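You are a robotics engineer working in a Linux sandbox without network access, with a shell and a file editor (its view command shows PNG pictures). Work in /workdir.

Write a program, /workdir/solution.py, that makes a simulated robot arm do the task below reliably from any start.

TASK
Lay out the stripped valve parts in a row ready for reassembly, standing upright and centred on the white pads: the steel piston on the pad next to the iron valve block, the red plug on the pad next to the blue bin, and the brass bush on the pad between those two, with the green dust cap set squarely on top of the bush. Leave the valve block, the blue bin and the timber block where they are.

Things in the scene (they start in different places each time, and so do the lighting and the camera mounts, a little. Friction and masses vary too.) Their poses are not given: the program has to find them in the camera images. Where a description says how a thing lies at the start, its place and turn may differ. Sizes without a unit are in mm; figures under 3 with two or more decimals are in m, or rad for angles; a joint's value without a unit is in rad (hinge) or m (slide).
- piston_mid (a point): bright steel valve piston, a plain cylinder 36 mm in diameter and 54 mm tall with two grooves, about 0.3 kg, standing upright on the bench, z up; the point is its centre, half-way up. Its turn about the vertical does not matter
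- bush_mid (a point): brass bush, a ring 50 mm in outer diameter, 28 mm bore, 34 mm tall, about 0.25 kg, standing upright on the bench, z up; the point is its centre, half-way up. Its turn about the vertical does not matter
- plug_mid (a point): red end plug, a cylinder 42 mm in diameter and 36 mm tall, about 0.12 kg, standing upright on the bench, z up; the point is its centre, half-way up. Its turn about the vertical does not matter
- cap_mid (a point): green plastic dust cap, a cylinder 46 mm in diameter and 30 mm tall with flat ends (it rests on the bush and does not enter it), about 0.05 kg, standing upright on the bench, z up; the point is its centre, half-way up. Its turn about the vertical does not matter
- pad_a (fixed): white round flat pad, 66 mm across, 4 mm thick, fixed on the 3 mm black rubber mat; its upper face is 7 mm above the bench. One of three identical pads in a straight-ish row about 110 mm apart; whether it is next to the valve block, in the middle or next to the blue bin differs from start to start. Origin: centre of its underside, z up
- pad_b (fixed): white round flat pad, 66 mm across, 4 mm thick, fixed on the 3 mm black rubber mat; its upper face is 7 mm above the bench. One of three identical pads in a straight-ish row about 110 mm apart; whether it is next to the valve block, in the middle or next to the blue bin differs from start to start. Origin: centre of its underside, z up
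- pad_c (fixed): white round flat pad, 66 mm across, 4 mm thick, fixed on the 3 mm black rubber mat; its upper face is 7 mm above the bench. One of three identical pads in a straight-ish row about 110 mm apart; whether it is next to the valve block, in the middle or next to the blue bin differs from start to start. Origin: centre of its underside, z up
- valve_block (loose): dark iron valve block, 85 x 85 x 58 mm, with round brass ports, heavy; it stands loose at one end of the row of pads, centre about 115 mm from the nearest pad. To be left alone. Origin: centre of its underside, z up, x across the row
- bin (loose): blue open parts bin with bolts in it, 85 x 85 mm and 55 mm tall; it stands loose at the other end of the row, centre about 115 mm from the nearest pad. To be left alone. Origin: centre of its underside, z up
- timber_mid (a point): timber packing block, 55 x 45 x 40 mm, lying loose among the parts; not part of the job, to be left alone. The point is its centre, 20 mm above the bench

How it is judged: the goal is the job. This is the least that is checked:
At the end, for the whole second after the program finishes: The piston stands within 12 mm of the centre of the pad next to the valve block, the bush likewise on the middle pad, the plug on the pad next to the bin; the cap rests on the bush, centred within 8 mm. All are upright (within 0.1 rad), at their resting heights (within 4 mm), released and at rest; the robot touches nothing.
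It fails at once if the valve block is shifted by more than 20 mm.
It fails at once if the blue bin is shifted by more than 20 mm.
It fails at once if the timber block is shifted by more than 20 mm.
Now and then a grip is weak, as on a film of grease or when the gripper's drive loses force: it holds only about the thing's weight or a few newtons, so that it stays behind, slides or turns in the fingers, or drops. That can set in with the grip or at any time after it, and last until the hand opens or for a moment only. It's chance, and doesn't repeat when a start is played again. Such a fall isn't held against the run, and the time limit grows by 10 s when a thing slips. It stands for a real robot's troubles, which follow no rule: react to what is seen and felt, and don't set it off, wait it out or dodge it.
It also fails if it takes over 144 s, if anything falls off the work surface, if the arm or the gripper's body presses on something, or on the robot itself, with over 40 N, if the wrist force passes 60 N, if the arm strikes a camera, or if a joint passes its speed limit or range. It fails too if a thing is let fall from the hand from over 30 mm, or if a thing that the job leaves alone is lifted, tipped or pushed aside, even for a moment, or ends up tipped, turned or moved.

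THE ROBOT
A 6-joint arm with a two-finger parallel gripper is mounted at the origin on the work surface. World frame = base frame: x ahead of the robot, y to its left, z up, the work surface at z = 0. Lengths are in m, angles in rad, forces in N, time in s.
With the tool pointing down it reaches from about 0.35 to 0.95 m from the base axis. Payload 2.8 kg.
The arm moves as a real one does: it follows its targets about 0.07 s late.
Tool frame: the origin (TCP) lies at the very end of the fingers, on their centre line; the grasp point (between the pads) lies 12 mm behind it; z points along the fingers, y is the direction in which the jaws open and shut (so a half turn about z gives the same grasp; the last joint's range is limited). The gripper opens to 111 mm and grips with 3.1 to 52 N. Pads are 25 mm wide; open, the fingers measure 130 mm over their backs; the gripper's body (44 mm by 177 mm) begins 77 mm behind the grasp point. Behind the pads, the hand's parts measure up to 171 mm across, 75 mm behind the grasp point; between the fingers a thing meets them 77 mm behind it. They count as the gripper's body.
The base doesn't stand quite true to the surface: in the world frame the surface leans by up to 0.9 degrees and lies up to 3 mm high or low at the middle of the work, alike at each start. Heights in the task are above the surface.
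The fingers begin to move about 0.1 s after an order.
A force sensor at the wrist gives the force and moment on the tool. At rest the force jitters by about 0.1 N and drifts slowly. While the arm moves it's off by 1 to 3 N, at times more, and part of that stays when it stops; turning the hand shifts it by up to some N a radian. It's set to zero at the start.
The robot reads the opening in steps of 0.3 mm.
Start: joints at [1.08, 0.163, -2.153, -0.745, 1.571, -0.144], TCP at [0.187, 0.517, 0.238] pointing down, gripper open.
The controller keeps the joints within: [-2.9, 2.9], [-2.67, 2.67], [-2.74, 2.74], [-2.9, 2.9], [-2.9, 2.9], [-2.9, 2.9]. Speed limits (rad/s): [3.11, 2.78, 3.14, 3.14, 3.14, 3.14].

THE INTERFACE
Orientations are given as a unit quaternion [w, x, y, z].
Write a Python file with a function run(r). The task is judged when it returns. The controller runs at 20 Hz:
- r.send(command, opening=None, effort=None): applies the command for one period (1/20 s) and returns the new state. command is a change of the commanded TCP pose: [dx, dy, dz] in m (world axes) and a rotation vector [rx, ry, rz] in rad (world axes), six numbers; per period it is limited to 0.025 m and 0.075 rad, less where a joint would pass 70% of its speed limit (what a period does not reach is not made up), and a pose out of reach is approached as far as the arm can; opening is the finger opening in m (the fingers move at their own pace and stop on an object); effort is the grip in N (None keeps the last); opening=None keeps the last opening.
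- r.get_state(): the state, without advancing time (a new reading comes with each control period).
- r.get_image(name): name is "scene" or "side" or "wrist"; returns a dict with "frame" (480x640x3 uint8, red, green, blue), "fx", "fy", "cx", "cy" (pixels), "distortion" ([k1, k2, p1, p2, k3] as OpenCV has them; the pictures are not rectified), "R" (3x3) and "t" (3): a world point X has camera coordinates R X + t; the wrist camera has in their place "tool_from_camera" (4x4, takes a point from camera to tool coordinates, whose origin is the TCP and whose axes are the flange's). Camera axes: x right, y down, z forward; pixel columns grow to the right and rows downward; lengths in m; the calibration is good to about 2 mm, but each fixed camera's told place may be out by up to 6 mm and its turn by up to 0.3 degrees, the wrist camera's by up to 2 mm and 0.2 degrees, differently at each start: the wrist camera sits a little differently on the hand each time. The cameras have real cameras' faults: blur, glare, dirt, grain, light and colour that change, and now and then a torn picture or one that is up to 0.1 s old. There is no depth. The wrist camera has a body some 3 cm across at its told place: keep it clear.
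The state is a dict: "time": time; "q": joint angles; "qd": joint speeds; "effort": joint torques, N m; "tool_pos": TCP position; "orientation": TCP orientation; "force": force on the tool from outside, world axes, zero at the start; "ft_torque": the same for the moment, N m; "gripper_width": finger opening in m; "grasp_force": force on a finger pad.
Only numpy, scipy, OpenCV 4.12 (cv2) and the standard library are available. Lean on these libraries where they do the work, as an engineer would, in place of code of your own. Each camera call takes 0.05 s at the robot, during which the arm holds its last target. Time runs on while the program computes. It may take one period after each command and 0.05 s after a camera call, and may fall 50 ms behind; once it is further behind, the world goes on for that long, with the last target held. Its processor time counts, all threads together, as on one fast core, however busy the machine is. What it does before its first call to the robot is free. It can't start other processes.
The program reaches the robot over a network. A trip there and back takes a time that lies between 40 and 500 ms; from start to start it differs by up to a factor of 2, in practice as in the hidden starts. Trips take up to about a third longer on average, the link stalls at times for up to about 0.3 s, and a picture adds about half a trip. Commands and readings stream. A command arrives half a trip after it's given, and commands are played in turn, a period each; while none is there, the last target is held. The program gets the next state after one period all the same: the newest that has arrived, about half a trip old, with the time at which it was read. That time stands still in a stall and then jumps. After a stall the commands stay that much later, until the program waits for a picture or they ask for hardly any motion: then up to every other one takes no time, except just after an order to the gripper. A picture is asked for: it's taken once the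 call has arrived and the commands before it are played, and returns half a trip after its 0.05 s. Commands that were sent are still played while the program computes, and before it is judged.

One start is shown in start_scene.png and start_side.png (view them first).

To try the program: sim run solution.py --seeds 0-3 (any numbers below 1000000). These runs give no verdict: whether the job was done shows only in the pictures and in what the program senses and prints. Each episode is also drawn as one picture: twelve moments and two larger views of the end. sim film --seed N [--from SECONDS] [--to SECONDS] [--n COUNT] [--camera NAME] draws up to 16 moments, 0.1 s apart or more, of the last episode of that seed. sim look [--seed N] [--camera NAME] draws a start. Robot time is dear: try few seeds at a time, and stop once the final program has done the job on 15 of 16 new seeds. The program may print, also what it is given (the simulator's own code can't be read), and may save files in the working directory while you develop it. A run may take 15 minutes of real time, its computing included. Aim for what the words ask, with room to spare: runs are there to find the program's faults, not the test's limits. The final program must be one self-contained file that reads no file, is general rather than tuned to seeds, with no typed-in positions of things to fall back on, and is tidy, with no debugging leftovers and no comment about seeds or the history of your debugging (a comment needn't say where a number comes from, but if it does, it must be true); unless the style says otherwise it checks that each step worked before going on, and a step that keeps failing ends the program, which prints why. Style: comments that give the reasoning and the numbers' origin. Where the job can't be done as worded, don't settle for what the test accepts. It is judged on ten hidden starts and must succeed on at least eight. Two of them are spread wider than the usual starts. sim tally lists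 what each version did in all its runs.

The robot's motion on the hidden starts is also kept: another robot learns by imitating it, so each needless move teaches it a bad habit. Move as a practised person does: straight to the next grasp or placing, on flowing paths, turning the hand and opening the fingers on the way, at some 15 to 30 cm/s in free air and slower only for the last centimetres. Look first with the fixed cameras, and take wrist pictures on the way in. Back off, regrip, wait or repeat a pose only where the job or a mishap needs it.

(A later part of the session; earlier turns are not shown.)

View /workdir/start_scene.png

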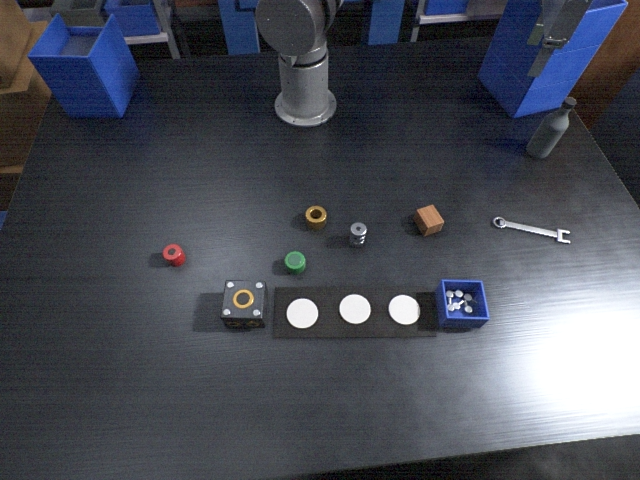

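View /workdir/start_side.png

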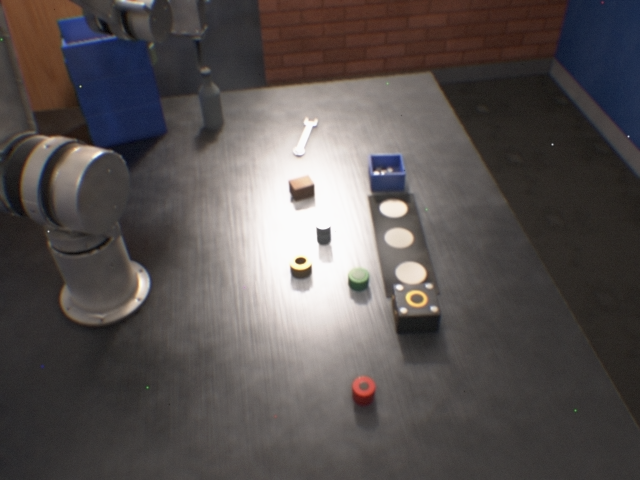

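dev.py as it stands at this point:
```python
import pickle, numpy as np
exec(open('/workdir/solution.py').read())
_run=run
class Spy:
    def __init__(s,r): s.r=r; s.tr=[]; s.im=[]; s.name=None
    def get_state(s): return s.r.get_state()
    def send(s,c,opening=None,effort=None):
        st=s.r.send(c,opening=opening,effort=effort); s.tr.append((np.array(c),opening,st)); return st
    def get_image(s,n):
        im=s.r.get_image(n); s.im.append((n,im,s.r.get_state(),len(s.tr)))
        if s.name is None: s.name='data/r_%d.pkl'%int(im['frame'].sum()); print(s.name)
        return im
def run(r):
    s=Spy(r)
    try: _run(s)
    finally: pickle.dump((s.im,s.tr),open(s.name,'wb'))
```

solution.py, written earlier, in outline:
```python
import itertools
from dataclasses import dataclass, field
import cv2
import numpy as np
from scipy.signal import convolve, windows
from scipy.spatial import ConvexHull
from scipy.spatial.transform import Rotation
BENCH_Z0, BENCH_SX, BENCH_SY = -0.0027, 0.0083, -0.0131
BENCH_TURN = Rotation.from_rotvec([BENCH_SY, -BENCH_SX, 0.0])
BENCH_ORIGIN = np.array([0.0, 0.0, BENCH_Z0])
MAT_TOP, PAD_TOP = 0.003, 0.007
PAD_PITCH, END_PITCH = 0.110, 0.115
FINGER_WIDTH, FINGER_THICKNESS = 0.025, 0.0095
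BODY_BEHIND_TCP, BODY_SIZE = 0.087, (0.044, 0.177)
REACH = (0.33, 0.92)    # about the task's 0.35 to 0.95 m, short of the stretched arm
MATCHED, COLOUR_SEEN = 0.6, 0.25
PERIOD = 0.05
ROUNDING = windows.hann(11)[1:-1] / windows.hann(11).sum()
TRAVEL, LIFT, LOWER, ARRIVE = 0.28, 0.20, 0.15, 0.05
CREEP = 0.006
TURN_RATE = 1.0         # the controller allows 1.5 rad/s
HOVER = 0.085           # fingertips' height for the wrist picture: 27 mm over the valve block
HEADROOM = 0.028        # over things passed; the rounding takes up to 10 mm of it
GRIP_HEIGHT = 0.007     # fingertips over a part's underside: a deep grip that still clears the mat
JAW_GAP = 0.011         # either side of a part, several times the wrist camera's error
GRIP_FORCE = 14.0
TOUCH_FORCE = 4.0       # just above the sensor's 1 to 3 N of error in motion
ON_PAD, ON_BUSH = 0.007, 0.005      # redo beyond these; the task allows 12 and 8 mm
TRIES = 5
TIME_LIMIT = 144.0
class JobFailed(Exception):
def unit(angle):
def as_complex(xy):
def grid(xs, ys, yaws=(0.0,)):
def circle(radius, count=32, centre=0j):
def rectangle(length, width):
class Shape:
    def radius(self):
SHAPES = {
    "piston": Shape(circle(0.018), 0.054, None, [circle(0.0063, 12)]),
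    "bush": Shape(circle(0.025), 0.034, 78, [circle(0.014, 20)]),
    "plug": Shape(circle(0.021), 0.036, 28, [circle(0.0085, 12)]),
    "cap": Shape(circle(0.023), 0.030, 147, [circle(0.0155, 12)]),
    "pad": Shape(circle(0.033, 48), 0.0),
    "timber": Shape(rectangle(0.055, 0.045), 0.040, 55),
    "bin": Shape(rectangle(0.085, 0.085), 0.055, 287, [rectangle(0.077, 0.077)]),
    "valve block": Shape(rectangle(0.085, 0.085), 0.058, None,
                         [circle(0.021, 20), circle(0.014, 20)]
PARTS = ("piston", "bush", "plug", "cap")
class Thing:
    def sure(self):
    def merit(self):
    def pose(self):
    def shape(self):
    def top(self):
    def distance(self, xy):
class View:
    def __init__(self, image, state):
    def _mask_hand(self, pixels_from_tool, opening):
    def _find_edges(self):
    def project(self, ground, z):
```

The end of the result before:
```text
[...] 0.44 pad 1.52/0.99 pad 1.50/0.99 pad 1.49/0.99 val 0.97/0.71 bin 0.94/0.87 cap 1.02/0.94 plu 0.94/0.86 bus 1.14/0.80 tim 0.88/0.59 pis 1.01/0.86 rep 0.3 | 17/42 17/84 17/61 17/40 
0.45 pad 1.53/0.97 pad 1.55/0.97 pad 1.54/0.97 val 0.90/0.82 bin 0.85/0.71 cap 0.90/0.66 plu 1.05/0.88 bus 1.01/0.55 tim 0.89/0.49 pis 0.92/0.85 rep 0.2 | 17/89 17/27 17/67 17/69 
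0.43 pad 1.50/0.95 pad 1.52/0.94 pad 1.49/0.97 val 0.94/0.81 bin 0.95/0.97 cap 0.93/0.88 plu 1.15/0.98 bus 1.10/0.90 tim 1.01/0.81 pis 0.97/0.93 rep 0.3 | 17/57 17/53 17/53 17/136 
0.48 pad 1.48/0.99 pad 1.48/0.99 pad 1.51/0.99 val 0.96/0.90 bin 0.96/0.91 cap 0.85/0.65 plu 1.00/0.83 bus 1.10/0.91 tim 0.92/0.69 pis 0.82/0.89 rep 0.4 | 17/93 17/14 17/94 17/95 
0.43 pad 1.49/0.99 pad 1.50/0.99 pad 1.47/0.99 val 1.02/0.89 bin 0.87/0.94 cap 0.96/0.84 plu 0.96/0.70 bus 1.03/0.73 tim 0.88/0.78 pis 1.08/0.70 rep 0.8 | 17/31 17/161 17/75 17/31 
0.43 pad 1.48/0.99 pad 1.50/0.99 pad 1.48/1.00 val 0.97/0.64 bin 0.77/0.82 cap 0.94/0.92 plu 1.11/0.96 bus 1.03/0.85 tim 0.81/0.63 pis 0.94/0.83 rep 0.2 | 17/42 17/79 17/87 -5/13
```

```bash
cd /workdir; time sim run dev.py --seeds 1
```

```text
seed 1: ran (30.6 s, 0.38 s of it while the program computed)
  peaks (forces smoothed over 0.04 s; joint_speed as a share of its limit): {'wrist_N': 15.69, 'joint_speed': 0.27}
  printed:
    data/r_98994579.pkl
      5.5 s  piston slipped out of the fingers
     10.6 s  piston felt to land +0.4 mm from the expected height
     12.5 s  piston seen 3.6 mm from centre
     15.8 s  bush felt to land +0.3 mm from the expected height
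     17.9 s  bush seen 4.9 mm from centre
     21.1 s  plug felt to land +0.6 mm from the expected height
     23.9 s  plug seen 0.9 mm from centre
     27.6 s  cap felt to land +0.9 mm from the expected height
     29.2 s  cap seen 2.0 mm from centre
     29.2 s  done
seed 1 drawn, picture: /workdir/pics/film_24_1.png
1 run

real	0m27.818s
user	0m0.032s
sys	0m0.009s
```

View /workdir/pics/film_24_1.png

```bash
cd /workdir; cat > an.py <<'E'
import sys,pickle
from solution import *
ims,tr=pickle.load(open(sys.argv[1],'rb'))
f=[i[1]['frame'].copy() for i in ims]
for a,i in zip(f,ims): cv2.putText(a,'%s %.1f'%(i[0],i[2]['time']),(5,470),0,.8,(255,0,0),2)
f=f[2:]
while len(f)%3: f.append(f[0]*0)
cv2.imwrite('m.png',np.vstack([np.hstack(f[i:i+3]) for i in range(0,len(f),3)])[...,::-1])
np.set_printoptions(precision=1,suppress=True,linewidth=160)
for a in sys.argv[2:]:
  t0,t1=map(float,a.split('-'))
  for c,o,s in tr:
    if t0<=s['time']<=t1: print('%.2f'%s['time'],c[:3]*2e4,o,BENCH_TURN.inv().apply(s['tool_pos']-BENCH_ORIGIN)*1e3,s['force'],'w%.1f g%.1f'%(s['gripper_width']*1e3,s['grasp_force']))
E
python3 an.py data/r_98994579.pkl 3.3-11.3
```

View /workdir/m.png

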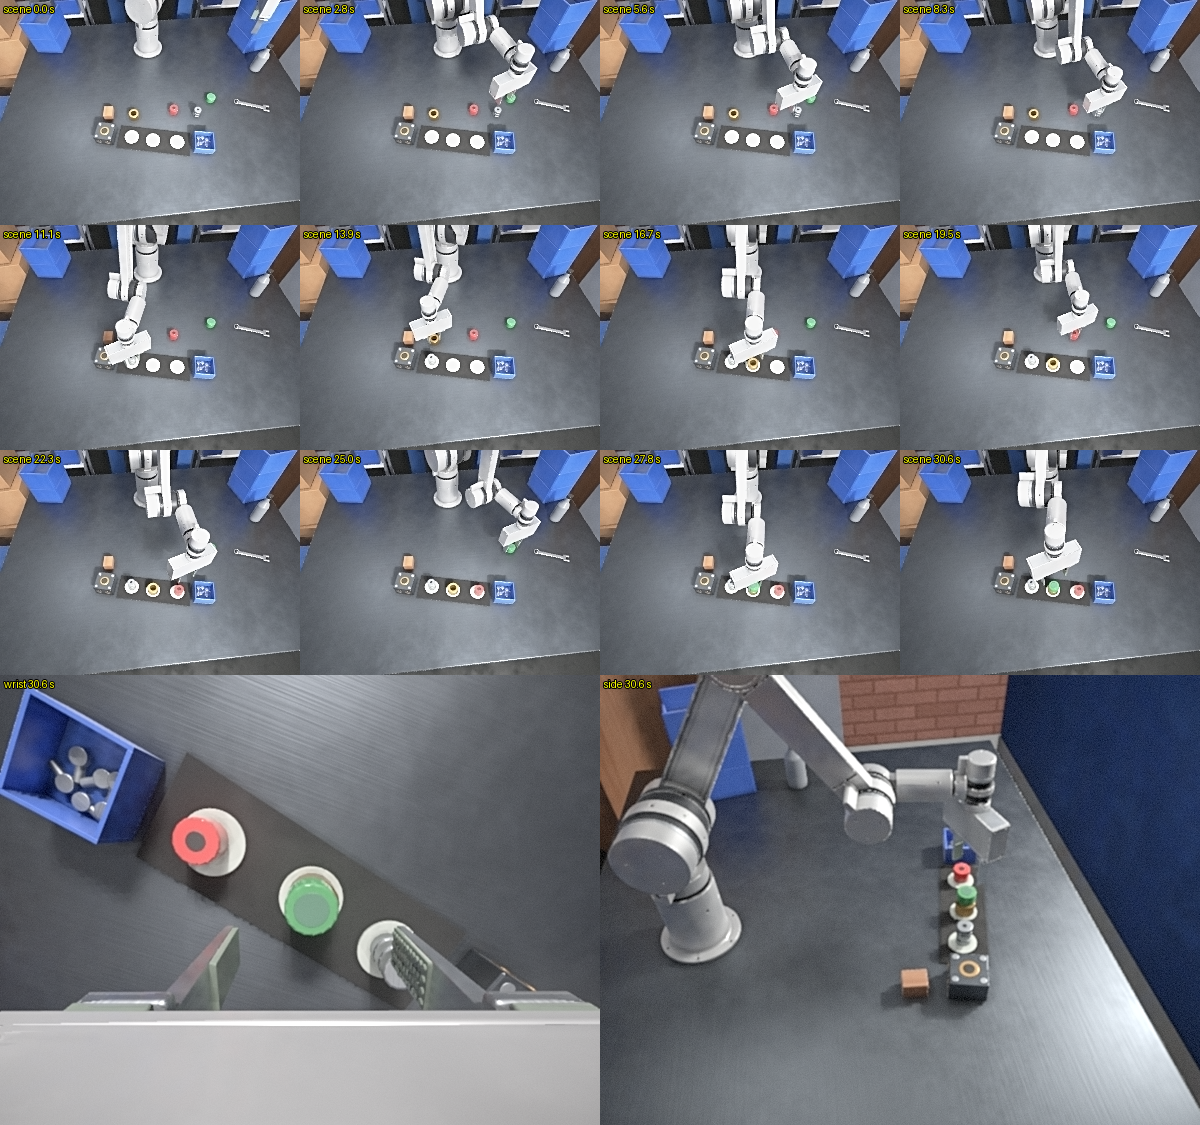

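```text
3.36 [-1.2  0.6 -1.4] 0.058 [533.1 198.   85.2] [-1.3 -0.1  0. ] w57.9 g0.0
3.41 [-5.4  2.7 -6.5] 0.058 [533.2 198.   85.2] [-1.1 -0.2  0.2] w57.9 g0.0
3.45 [-12.4   6.3 -17.2] 0.058 [533.3 198.   85.3] [-1.2 -0.   0.1] w57.9 g0.0
3.49 [-19.8   9.9 -34.9] 0.058 [533.4 198.   85.3] [-1.1 -0.2 -0. ] w57.9 g0.0
3.55 [-24.6  12.2 -58.6] 0.058 [533.6 198.1  85.5] [-1.2  0.  -0.2] w57.9 g0.0
3.59 [-25.1  12.2 -84.9] 0.058 [534.  198.2  85.9] [-1.2 -0.1 -0.5] w57.9 g0.0
3.66 [ -20.9    9.8 -109.5] 0.058 [535.2 198.4  86.8] [-1.3 -0.2 -0.2] w57.9 g0.0
3.71 [ -13.6    5.9 -128.8] 0.058 [536.4 198.7  86.8] [-1.2 -0.2  0.3] w57.9 g0.0
3.75 [  -6.     1.8 -141. ] 0.058 [536.9 198.9  85.3] [0.  0.1 1. ] w57.9 g0.0
3.80 [  -0.9   -0.9 -147.4] 0.058 [536.  198.9  81. ] [-0.4 -0.3  0.9] w57.9 g0.0
3.85 [   1.    -1.8 -148.7] 0.058 [534.4 199.2  74.7] [-0.9  0.2 -0.2] w57.9 g0.0
3.90 [   1.2   -1.9 -144.5] 0.058 [533.2 199.5  67.4] [-1.9  0.  -0.1] w57.9 g0.0
3.95 [   1.1   -1.8 -134.4] 0.058 [532.5 199.7  59.5] [-2.  -0.3 -1.3] w57.9 g0.0
4.01 [   1.    -1.6 -118.4] 0.058 [531.4 199.6  49.7] [-1.4  0.4 -0.6] w57.9 g0.0
4.06 [  0.8  -1.3 -97.6] 0.058 [530.1 199.4  41.1] [-0.5  0.3  0.2] w57.9 g0.0
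4.10 [  0.6  -1.  -74.1] 0.058 [528.9 199.2  34.2] [-1.4 -0.  -0.1] w57.9 g0.0
4.16 [  0.4  -0.7 -51.3] 0.058 [527.  198.9  25.1] [-0.6 -0.   0.3] w57.9 g0.0
4.20 [  0.3  -0.4 -32. ] 0.058 [525.6 198.7  19.3] [-1.6 -0.6 -0.5] w57.9 g0.0
4.23 [  0.1  -0.2 -18. ] 0.0 [525.  198.6  15.5] [-1.  -0.5 -0.9] w57.9 g0.0
4.28 [ 0.1 -0.1 -8.9] 0.0 [524.9 198.6  11.2] [-1.  -0.  -0.6] w57.9 g0.0
4.35 [ 0.  -0.  -3.3] 0.0 [525.5 198.8   8. ] [-1.  -0.2 -0.1] w57.9 g0.0
4.41 [ 0.  -0.  -0.7] 0.0 [526.1 199.3   7.1] [-1.2 -0.2  0.1] w57.9 g0.0
4.46 [0. 0. 0.] None [526.6 199.9   7.3] [-1.1 -0.2  0. ] w56.6 g0.0
4.50 [0. 0. 0.] None [526.9 200.4   7.6] [-1.  -0.1  0.3] w53.0 g0.0
4.54 [0. 0. 0.] None [527.  200.7   7.8] [-1.  -0.2  0.2] w48.5 g0.0
4.60 [0. 0. 0.] None [527.  201.1   7.8] [-0.9 -0.3  0.1] w41.6 g0.0
4.65 [0. 0. 0.] None [527.  201.3   7.8] [-1.9  2.5 -0.2] w35.7 g8.7
4.70 [-0.   0.1  3.8] None [526.9 201.3   7.8] [-1.2 -0.3 -0.9] w35.7 g14.0
4.76 [-0.1  0.2 17.6] None [526.9 201.3   7.8] [-0.9 -0.8 -0.9] w35.7 g14.0
4.80 [-0.4  0.6 43.8] None [526.9 201.4   7.8] [-0.9 -0.5 -0.9] w35.7 g14.0
4.85 [-0.7  1.  80. ] None [526.9 201.4   7.8] [-0.9 -0.6 -0.7] w35.7 g13.7
4.90 [ -1.    1.6 120. ] None [526.9 201.4   7.8] [-1.  -0.6 -0.7] w35.7 g13.4
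4.96 [ -1.3   2.  156.2] None [527.  201.5   8.1] [-1.9 -0.8 -2. ] w35.7 g13.3
5.01 [ -1.1   0.8 181.2] None [527.3 201.6   9.7] [-1.3 -0.4 -1.6] w35.7 g13.3
5.04 [  1.3  -8.3 188.1] None [527.2 201.6  11.6] [-1.6 -0.5 -2.3] w35.7 g13.3
5.10 [  7.8 -32.2 174.1] None [528.2 201.9  18.4] [-1.2  0.4 -2.4] w35.7 g13.3
5.15 [ 18.7 -72.  144.4] None [529.4 202.1  27.2] [-1.  -0.3 -1.5] w35.7 g13.3
5.20 [  32.5 -123.   106.4] None [530.2 202.2  37.4] [-1.6  0.1 -1.4] w35.7 g13.3
5.24 [  47.  -176.    66.9] None [530.9 202.2  46.5] [-0.8  1.  -2.2] w35.4 g13.3
5.31 [  59.3 -221.3   33.2] None [532.3 202.1  60.6] [-2.   0.7  0.4] w24.5 g0.0
5.34 [  44.5 -166.    24.9] None [533.3 200.7  66.8] [-2.   0.4  0.6] w16.3 g0.0
5.41 [  29.7 -110.6   16.6] None [536.2 193.6  75.6] [-1.8  1.   0.2] w4.3 g0.0
5.46 [ 14.8 -55.3   8.3] None [538.6 184.1  78.7] [-1.1  0.3  0.7] w1.5 g0.0
5.48 [-0.2  1.3  3.2] 0.058 [539.9 178.8  79.3] [-1.1  0.   0.8] w0.8 g0.0
5.56 [-1.6 10.  12.8] 0.058 [542.7 164.6  79. ] [ 0.6 -1.1  0.8] w0.5 g0.0
5.61 [-5.2 32.8 27.6] 0.058 [543.  158.2  77.8] [-0.8 -0.7 -0.2] w0.5 g0.0
5.65 [-11.1  71.5  44.7] 0.058 [542.7 155.2  76.9] [-0.4 -1.  -0.5] w0.5 g0.0
5.71 [-18.4 118.7  57.6] 0.058 [541.7 154.2  76.1] [-1.2 -0.3 -0.4] w1.8 g0.0
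5.74 [-24.4 158.6  58.3] 0.058 [541.1 154.1  75.7] [-1.1 -0.  -0.2] w4.6 g0.0
5.81 [-27.  175.9  44.2] 0.058 [539.9 154.4  76.1] [-1.  -1.2 -0.6] w11.7 g0.0
5.86 [-25.  164.1  20.6] 0.058 [538.4 157.1  77.6] [-0.5 -1.6 -0.2] w17.9 g0.0
5.89 [-19.3 127.7  -3.3] 0.058 [536.8 160.7  79.2] [-0.9 -1.2 -0.8] w21.9 g0.0
5.96 [-12.1  80.5 -18.6] 0.058 [533.7 171.4  83.5] [-2.3 -0.9 -1.1] w30.1 g0.0
5.98 [ -5.8  39.3 -22.4] 0.058 [533.3 176.2  85.4] [-2.7 -1.3 -0.3] w33.1 g0.0
6.05 [ -1.9  13.3 -17.9] 0.058 [533.1 188.8  89.9] [-0.7 -0.4  1.5] w41.3 g0.0
6.10 [-0.3  2.2 -9.2] 0.058 [533.  196.3  91.4] [-1.3  1.   0.3] w47.4 g0.0
6.16 [ 0.  -0.  -2.3] 0.058 [532.9 201.4  92.1] [-0.8  0.7  0.3] w54.1 g0.0
6.20 [0. 0. 0.] 0.058 [532.5 203.   91.2] [-1.3  0.7  0.6] w56.4 g0.0
6.49 [-1.2 -0.1 -1.5] 0.058 [530.8 203.1  84.7] [-1.  -0.3 -0.1] w57.9 g0.0
6.53 [-5.4 -0.6 -6.9] 0.058 [531.2 203.2  85. ] [-1.  -0.1  0.1] w57.9 g0.0
6.59 [-12.3  -1.5 -18.6] 0.058 [531.5 203.3  85.3] [-1.  -0.1  0. ] w57.9 g0.0
6.63 [-19.2  -2.5 -37.6] 0.058 [531.6 203.3  85.4] [-1.  -0.2  0. ] w57.9 g0.0
6.69 [-23.4  -3.2 -62.4] 0.058 [532.  203.4  85.7] [-1.3 -0.4  0.4] w57.9 g0.0
6.74 [-23.3  -3.6 -89.4] 0.058 [532.5 203.5  86. ] [-1.1 -0.4  0.4] w57.9 g0.0
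6.79 [ -18.9   -3.5 -113.9] 0.058 [533.1 203.7  85.8] [-1.3 -0.2 -0.1] w57.9 g0.0
6.83 [ -11.8   -3.  -132.3] 0.058 [533.9 203.9  85.4] [-1.   0.1 -0.2] w57.9 g0.0
6.88 [  -4.6   -2.5 -143.3] 0.058 [534.1 204.   83.5] [-0.4 -0.1  0.9] w57.9 g0.0
6.94 [  -0.1   -2.1 -148.4] 0.058 [532.5 203.7  78.2] [-1.6  0.2  0.9] w57.9 g0.0
6.99 [   1.2   -2.  -148.6] 0.058 [531.2 203.4  72.1] [-1.3 -0.3  0.4] w57.9 g0.0
7.03 [   1.2   -1.9 -143.3] 0.058 [530.4 203.3  66.2] [-1.  -0.1  0.5] w57.9 g0.0
7.08 [   1.1   -1.7 -132.1] 0.058 [529.8 203.3  58.5] [-1.   0.1  0.8] w57.9 g0.0
7.13 [   1.    -1.5 -115.1] 0.058 [528.9 203.2  50.1] [-1.4  0.9  1. ] w57.9 g0.0
7.19 [  0.8  -1.2 -93.5] 0.058 [527.4 203.   40. ] [-1.4  0.4 -0.4] w57.9 g0.0
7.22 [  0.6  -0.9 -69.9] 0.058 [526.4 202.8  34.4] [-1.3 -0.7 -1. ] w57.9 g0.0
7.29 [  0.4  -0.6 -47.5] 0.058 [524.1 202.5  23.9] [-1.  -1.2 -0.5] w57.9 g0.0
7.32 [  0.2  -0.4 -29.1] 0.058 [523.3 202.3  20.3] [-1.5 -0.9 -0.3] w57.9 g0.0
7.38 [  0.1  -0.2 -16.2] 0.0 [522.  202.1  12.7] [-1.8 -0.4 -0.4] w57.9 g0.0
7.43 [ 0.1 -0.1 -7.7] 0.0 [522.2 202.2   9.1] [-1.1 -0.2 -0.2] w57.9 g0.0
7.48 [ 0.  -0.  -2.7] 0.0 [522.8 202.4   7.1] [-1.1 -0.2 -0.2] w57.9 g0.0
7.54 [ 0.  -0.  -0.5] 0.0 [523.7 202.6   6.5] [-1.4 -0.2 -0. ] w57.9 g0.0
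7.58 [0. 0. 0.] None [524.2 202.7   6.7] [-1.3 -0.2 -0.1] w57.9 g0.0
7.63 [0. 0. 0.] None [525.  202.9   7.2] [-1.3  0.2  0.1] w53.8 g0.0
7.68 [0. 0. 0.] None [525.4 202.6   7.4] [-1.  -0.5  0.2] w48.5 g0.0
7.74 [0. 0. 0.] None [525.6 202.2   7.4] [-1.1 -0.3  0.4] w41.6 g0.0
7.78 [0. 0. 0.] None [525.7 202.1   7.4] [-1.1  0.2  0.2] w37.7 g0.0
7.83 [0. 0. 0.] None [525.8 202.    7.4] [-1.3  0.3  0.1] w35.7 g14.0
7.88 [-0.   0.1  3.8] None [525.9 201.9   7.4] [-1.3  0.3 -0.5] w35.7 g14.0
7.93 [-0.1  0.2 17.6] None [525.9 201.8   7.4] [-1.3  0.2 -0.7] w35.7 g14.0
7.98 [-0.4  0.6 43.8] None [525.9 201.8   7.4] [-1.3  0.  -1.1] w35.7 g14.0
8.03 [-0.7  1.  80. ] None [525.9 201.8   7.4] [-1.2  0.1 -1.3] w35.7 g14.0
8.09 [ -1.    1.6 120. ] None [525.9 201.8   7.4] [-1.2  0.1 -1.2] w35.7 g14.0
8.13 [ -1.3   2.  156.2] None [525.9 201.8   7.5] [-1.6 -0.4 -4.6] w35.7 g14.0
8.19 [ -1.1   0.8 181.2] None [526.5 201.9   9.3] [-1.1  0.3 -4.5] w35.7 g14.0
8.22 [  1.4  -8.3 188.1] None [526.5 201.8  11.2] [-1.5 -0.1 -5.2] w35.7 g14.0
8.29 [  7.9 -32.2 174.1] None [527.7 202.   18.8] [-1.5  0.4 -4.1] w35.7 g14.0
8.34 [ 18.8 -72.  144.4] None [528.8 202.1  27.5] [-1.  -0.8 -4.5] w35.7 g14.0
8.39 [  32.8 -122.9  106.4] None [529.5 202.2  37.7] [-1.  -0.5 -3.6] w35.7 g14.0
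8.43 [  47.3 -175.9   66.9] None [530.1 202.   44.9] [-0.9  0.2 -3.3] w35.7 g14.0
8.48 [  59.7 -221.2   33.2] None [531.7 200.6  57.4] [-0.9  1.2 -3.8] w35.7 g14.0
8.53 [  68.1 -251.8   10.3] None [533.6 197.4  66.8] [-1.8  1.2 -2.6] w35.7 g14.0
8.57 [  72.2 -266.6   -0.7] None [535.6 192.8  72.9] [-0.7  1.7 -2.6] w35.7 g14.0
8.62 [  73.2 -270.2   -3.7] None [537.6 186.2  76.9] [-1.   2.1 -3. ] w35.7 g14.0
8.68 [  73.2 -270.2   -4.3] None [541.2 171.9  79.4] [-1.1  0.9 -3.4] w35.7 g14.0
8.73 [  73.2 -270.2   -5.4] None [544.2 158.9  79.1] [-0.4  0.1 -4.1] w35.7 g14.0
8.78 [  73.2 -270.2   -6.7] None [547.6 145.1  78.6] [-0.6 -0.3 -4.3] w35.7 g14.0
8.84 [  73.2 -270.1   -8. ] None [551.7 128.8  78.3] [-0.6 -1.1 -3.5] w35.7 g14.0
8.89 [  73.2 -270.1   -9.2] None [554.8 114.8  78.1] [-1.6 -1.  -4.2] w35.7 g14.0
8.93 [  73.2 -270.1   -9.9] None [556.6 105.5  77.7] [-1.9  0.2 -4. ] w35.7 g14.0
8.98 [  73.2 -270.1  -10.3] None [559.1  89.5  76.5] [-2.  -0.7 -4. ] w35.7 g14.0
9.03 [  73.2 -270.1  -10.4] None [561.8  75.9  75.4] [-1.5 -0.6 -4.2] w35.7 g14.0
9.08 [  73.2 -270.1  -10.4] None [565.3  62.4  74.6] [-1.  -0.6 -3.8] w35.7 g14.0
9.14 [  73.2 -270.1  -10.4] None [569.6  46.6  73.7] [-1.3  0.3 -3. ] w35.7 g14.0
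9.18 [  73.2 -270.1  -10.4] None [572.7  35.3  73.1] [-1.   0.2 -3.1] w35.7 g14.0
9.22 [  73.2 -270.1  -10.4] None [575.7  24.   72.5] [ 0.1 -0.1 -3.1] w35.7 g14.0
9.29 [  73.2 -270.1  -10.4] None [580.6   6.   71.5] [-0.3  0.6 -3.6] w35.7 g14.0
9.34 [  73.2 -270.1  -10.4] None [584.2  -7.6  70.8] [-1.6 -0.7 -3.5] w35.7 g14.0
9.38 [  73.2 -270.1  -10.4] None [587.3 -18.8  70.2] [-2.2 -0.3 -3.5] w35.7 g14.0
9.43 [  72.  -265.8  -12.6] None [590.9 -32.4  69.5] [-1.3  0.3 -2.9] w35.7 g14.0
9.49 [  67.6 -249.4  -21.2] None [595.2 -48.2  68.7] [-1.5  0.4 -4.5] w35.7 g14.0
9.53 [  58.9 -216.9  -38.1] None [598.2 -59.5  68.1] [-1.7  0.2 -3.7] w35.7 g14.0
9.59 [  46.5 -170.5  -62.2] None [602.5 -75.2  67.3] [-1.3  0.3 -2.8] w35.7 g14.0
9.64 [  32.3 -117.7  -89.4] None [606.1 -88.4  66.6] [-1.5 -0.8 -3.7] w35.7 g14.0
9.68 [  19.   -68.4 -112.3] None [609.  -98.9  65.8] [-0.4 -1.3 -2.9] w35.7 g14.0
9.73 [   9.   -31.  -123.7] None [ 612.2 -110.1   64.2] [-0.2 -1.3 -2.5] w35.7 g14.0
9.78 [   3.2   -9.7 -120.7] None [ 614.3 -117.7   61.9] [-0.6 -1.9 -1.2] w35.7 g14.0
9.83 [   1.1   -2.2 -105.6] None [ 615.3 -124.8   55.4] [ 0.1 -1.9 -1.4] w35.7 g14.0
9.88 [  0.7  -1.1 -84.2] None [ 614.6 -127.7   47.5] [-0.8 -1.4 -3.2] w35.7 g14.0
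9.93 [  0.5  -0.8 -62.4] None [ 614.3 -128.8   39.8] [-0.6 -0.7 -3.7] w35.7 g14.0
9.98 [  0.4  -0.6 -43.4] None [ 613.8 -128.7   32.4] [-0.9  0.1 -4.3] w35.7 g14.0
10.03 [  0.2  -0.4 -28.9] None [ 613.4 -128.5   26. ] [-0.8 -0.4 -4.1] w35.7 g14.0
10.07 [  0.2  -0.2 -19. ] None [ 613.2 -128.4   21.7] [-0.6 -0.2 -4. ] w35.7 g14.0
10.14 [  0.1  -0.2 -12.3] None [ 613.3 -128.4   17. ] [-0.7 -0.5 -3.7] w35.7 g14.0
10.18 [ 0.1 -0.1 -8.1] None [ 613.5 -128.4   15.5] [-1.   0.1 -3.5] w35.7 g14.0
10.23 [ 0.1 -0.1 -6.4] None [ 614.  -128.6   14.7] [-1.  -0.3 -3.4] w35.7 g14.0
10.28 [ 0.  -0.1 -6. ] None [ 614.7 -128.8   14.7] [-0.7 -0.5 -3.5] w35.7 g14.0
10.33 [ 0.  -0.1 -6. ] None [ 615.2 -129.    15.1] [-0.8 -0.4 -3.4] w35.7 g14.0
10.38 [ 0.  -0.1 -6. ] None [ 615.6 -129.2   15.4] [-0.9 -0.3 -3.3] w35.7 g14.0
10.44 [ 0.  -0.1 -6. ] None [ 615.9 -129.2   15.4] [-1.  -0.2 -3.1] w35.7 g14.0
10.48 [ 0.  -0.1 -6. ] None [ 615.9 -129.3   15.2] [-0.9 -0.3 -3.2] w35.7 g14.0
10.53 [ 0.  -0.1 -6. ] None [ 615.9 -129.2   14.8] [-1.  -0.3 -3.5] w35.7 g14.0
10.59 [ 0.  -0.1 -6. ] None [ 616.  -129.3   14.4] [-2.5  0.5  4.6] w35.7 g14.0
10.63 [0. 0. 0.] 0.058 [ 616.4 -129.4   14.4] [-2.6  0.4  5.2] w35.7 g14.0
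10.68 [0. 0. 0.] None [ 616.7 -129.5   14.4] [-3.5  0.5  9.1] w35.7 g14.0
10.73 [0. 0. 0.] None [ 617.  -129.6   14.3] [-3.7  0.8 10.7] w35.7 g14.0
10.79 [0. 0. 0.] None [ 617.3 -129.7   14.3] [-3.9  1.  12.1] w35.7 g14.0
10.82 [0. 0. 0.] None [ 617.3 -129.7   14.3] [-1.8  0.4  7.6] w36.0 g5.3
10.89 [0. 0. 0.] None [ 617.1 -129.6   13.9] [-1.4 -0.  -0.5] w40.5 g0.0
10.93 [-0.   0.1  3.8] None [ 617.  -129.6   13.8] [-1.1 -0.2  0.2] w45.1 g0.0
10.97 [-0.1  0.2 17.6] None [ 617.  -129.6   13.6] [-0.9 -0.2  0.5] w49.0 g0.0
11.04 [-0.4  0.6 43.8] None [ 616.8 -129.6   13.4] [-1.2 -0.2  0.1] w55.8 g0.0
11.07 [-0.7  1.  80. ] None [ 616.8 -129.6   13.3] [-1.1 -0.1  0.1] w56.9 g0.0
11.13 [ -1.    1.6 120. ] None [ 616.8 -129.6   13.3] [-1.  -0.1  0.1] w57.6 g0.0
11.19 [ -1.3   2.  156.2] None [ 616.8 -129.5   13.3] [-0.8 -0.1  0.6] w57.9 g0.0
11.23 [ -1.5   2.4 182.3] None [ 616.  -129.3   13. ] [-1.1  0.  -0.4] w57.9 g0.0
11.28 [ -3.    2.8 195.3] None [ 615.3 -129.1   14.6] [-1.2  0.3 -1.2] w57.9 g0.0
```

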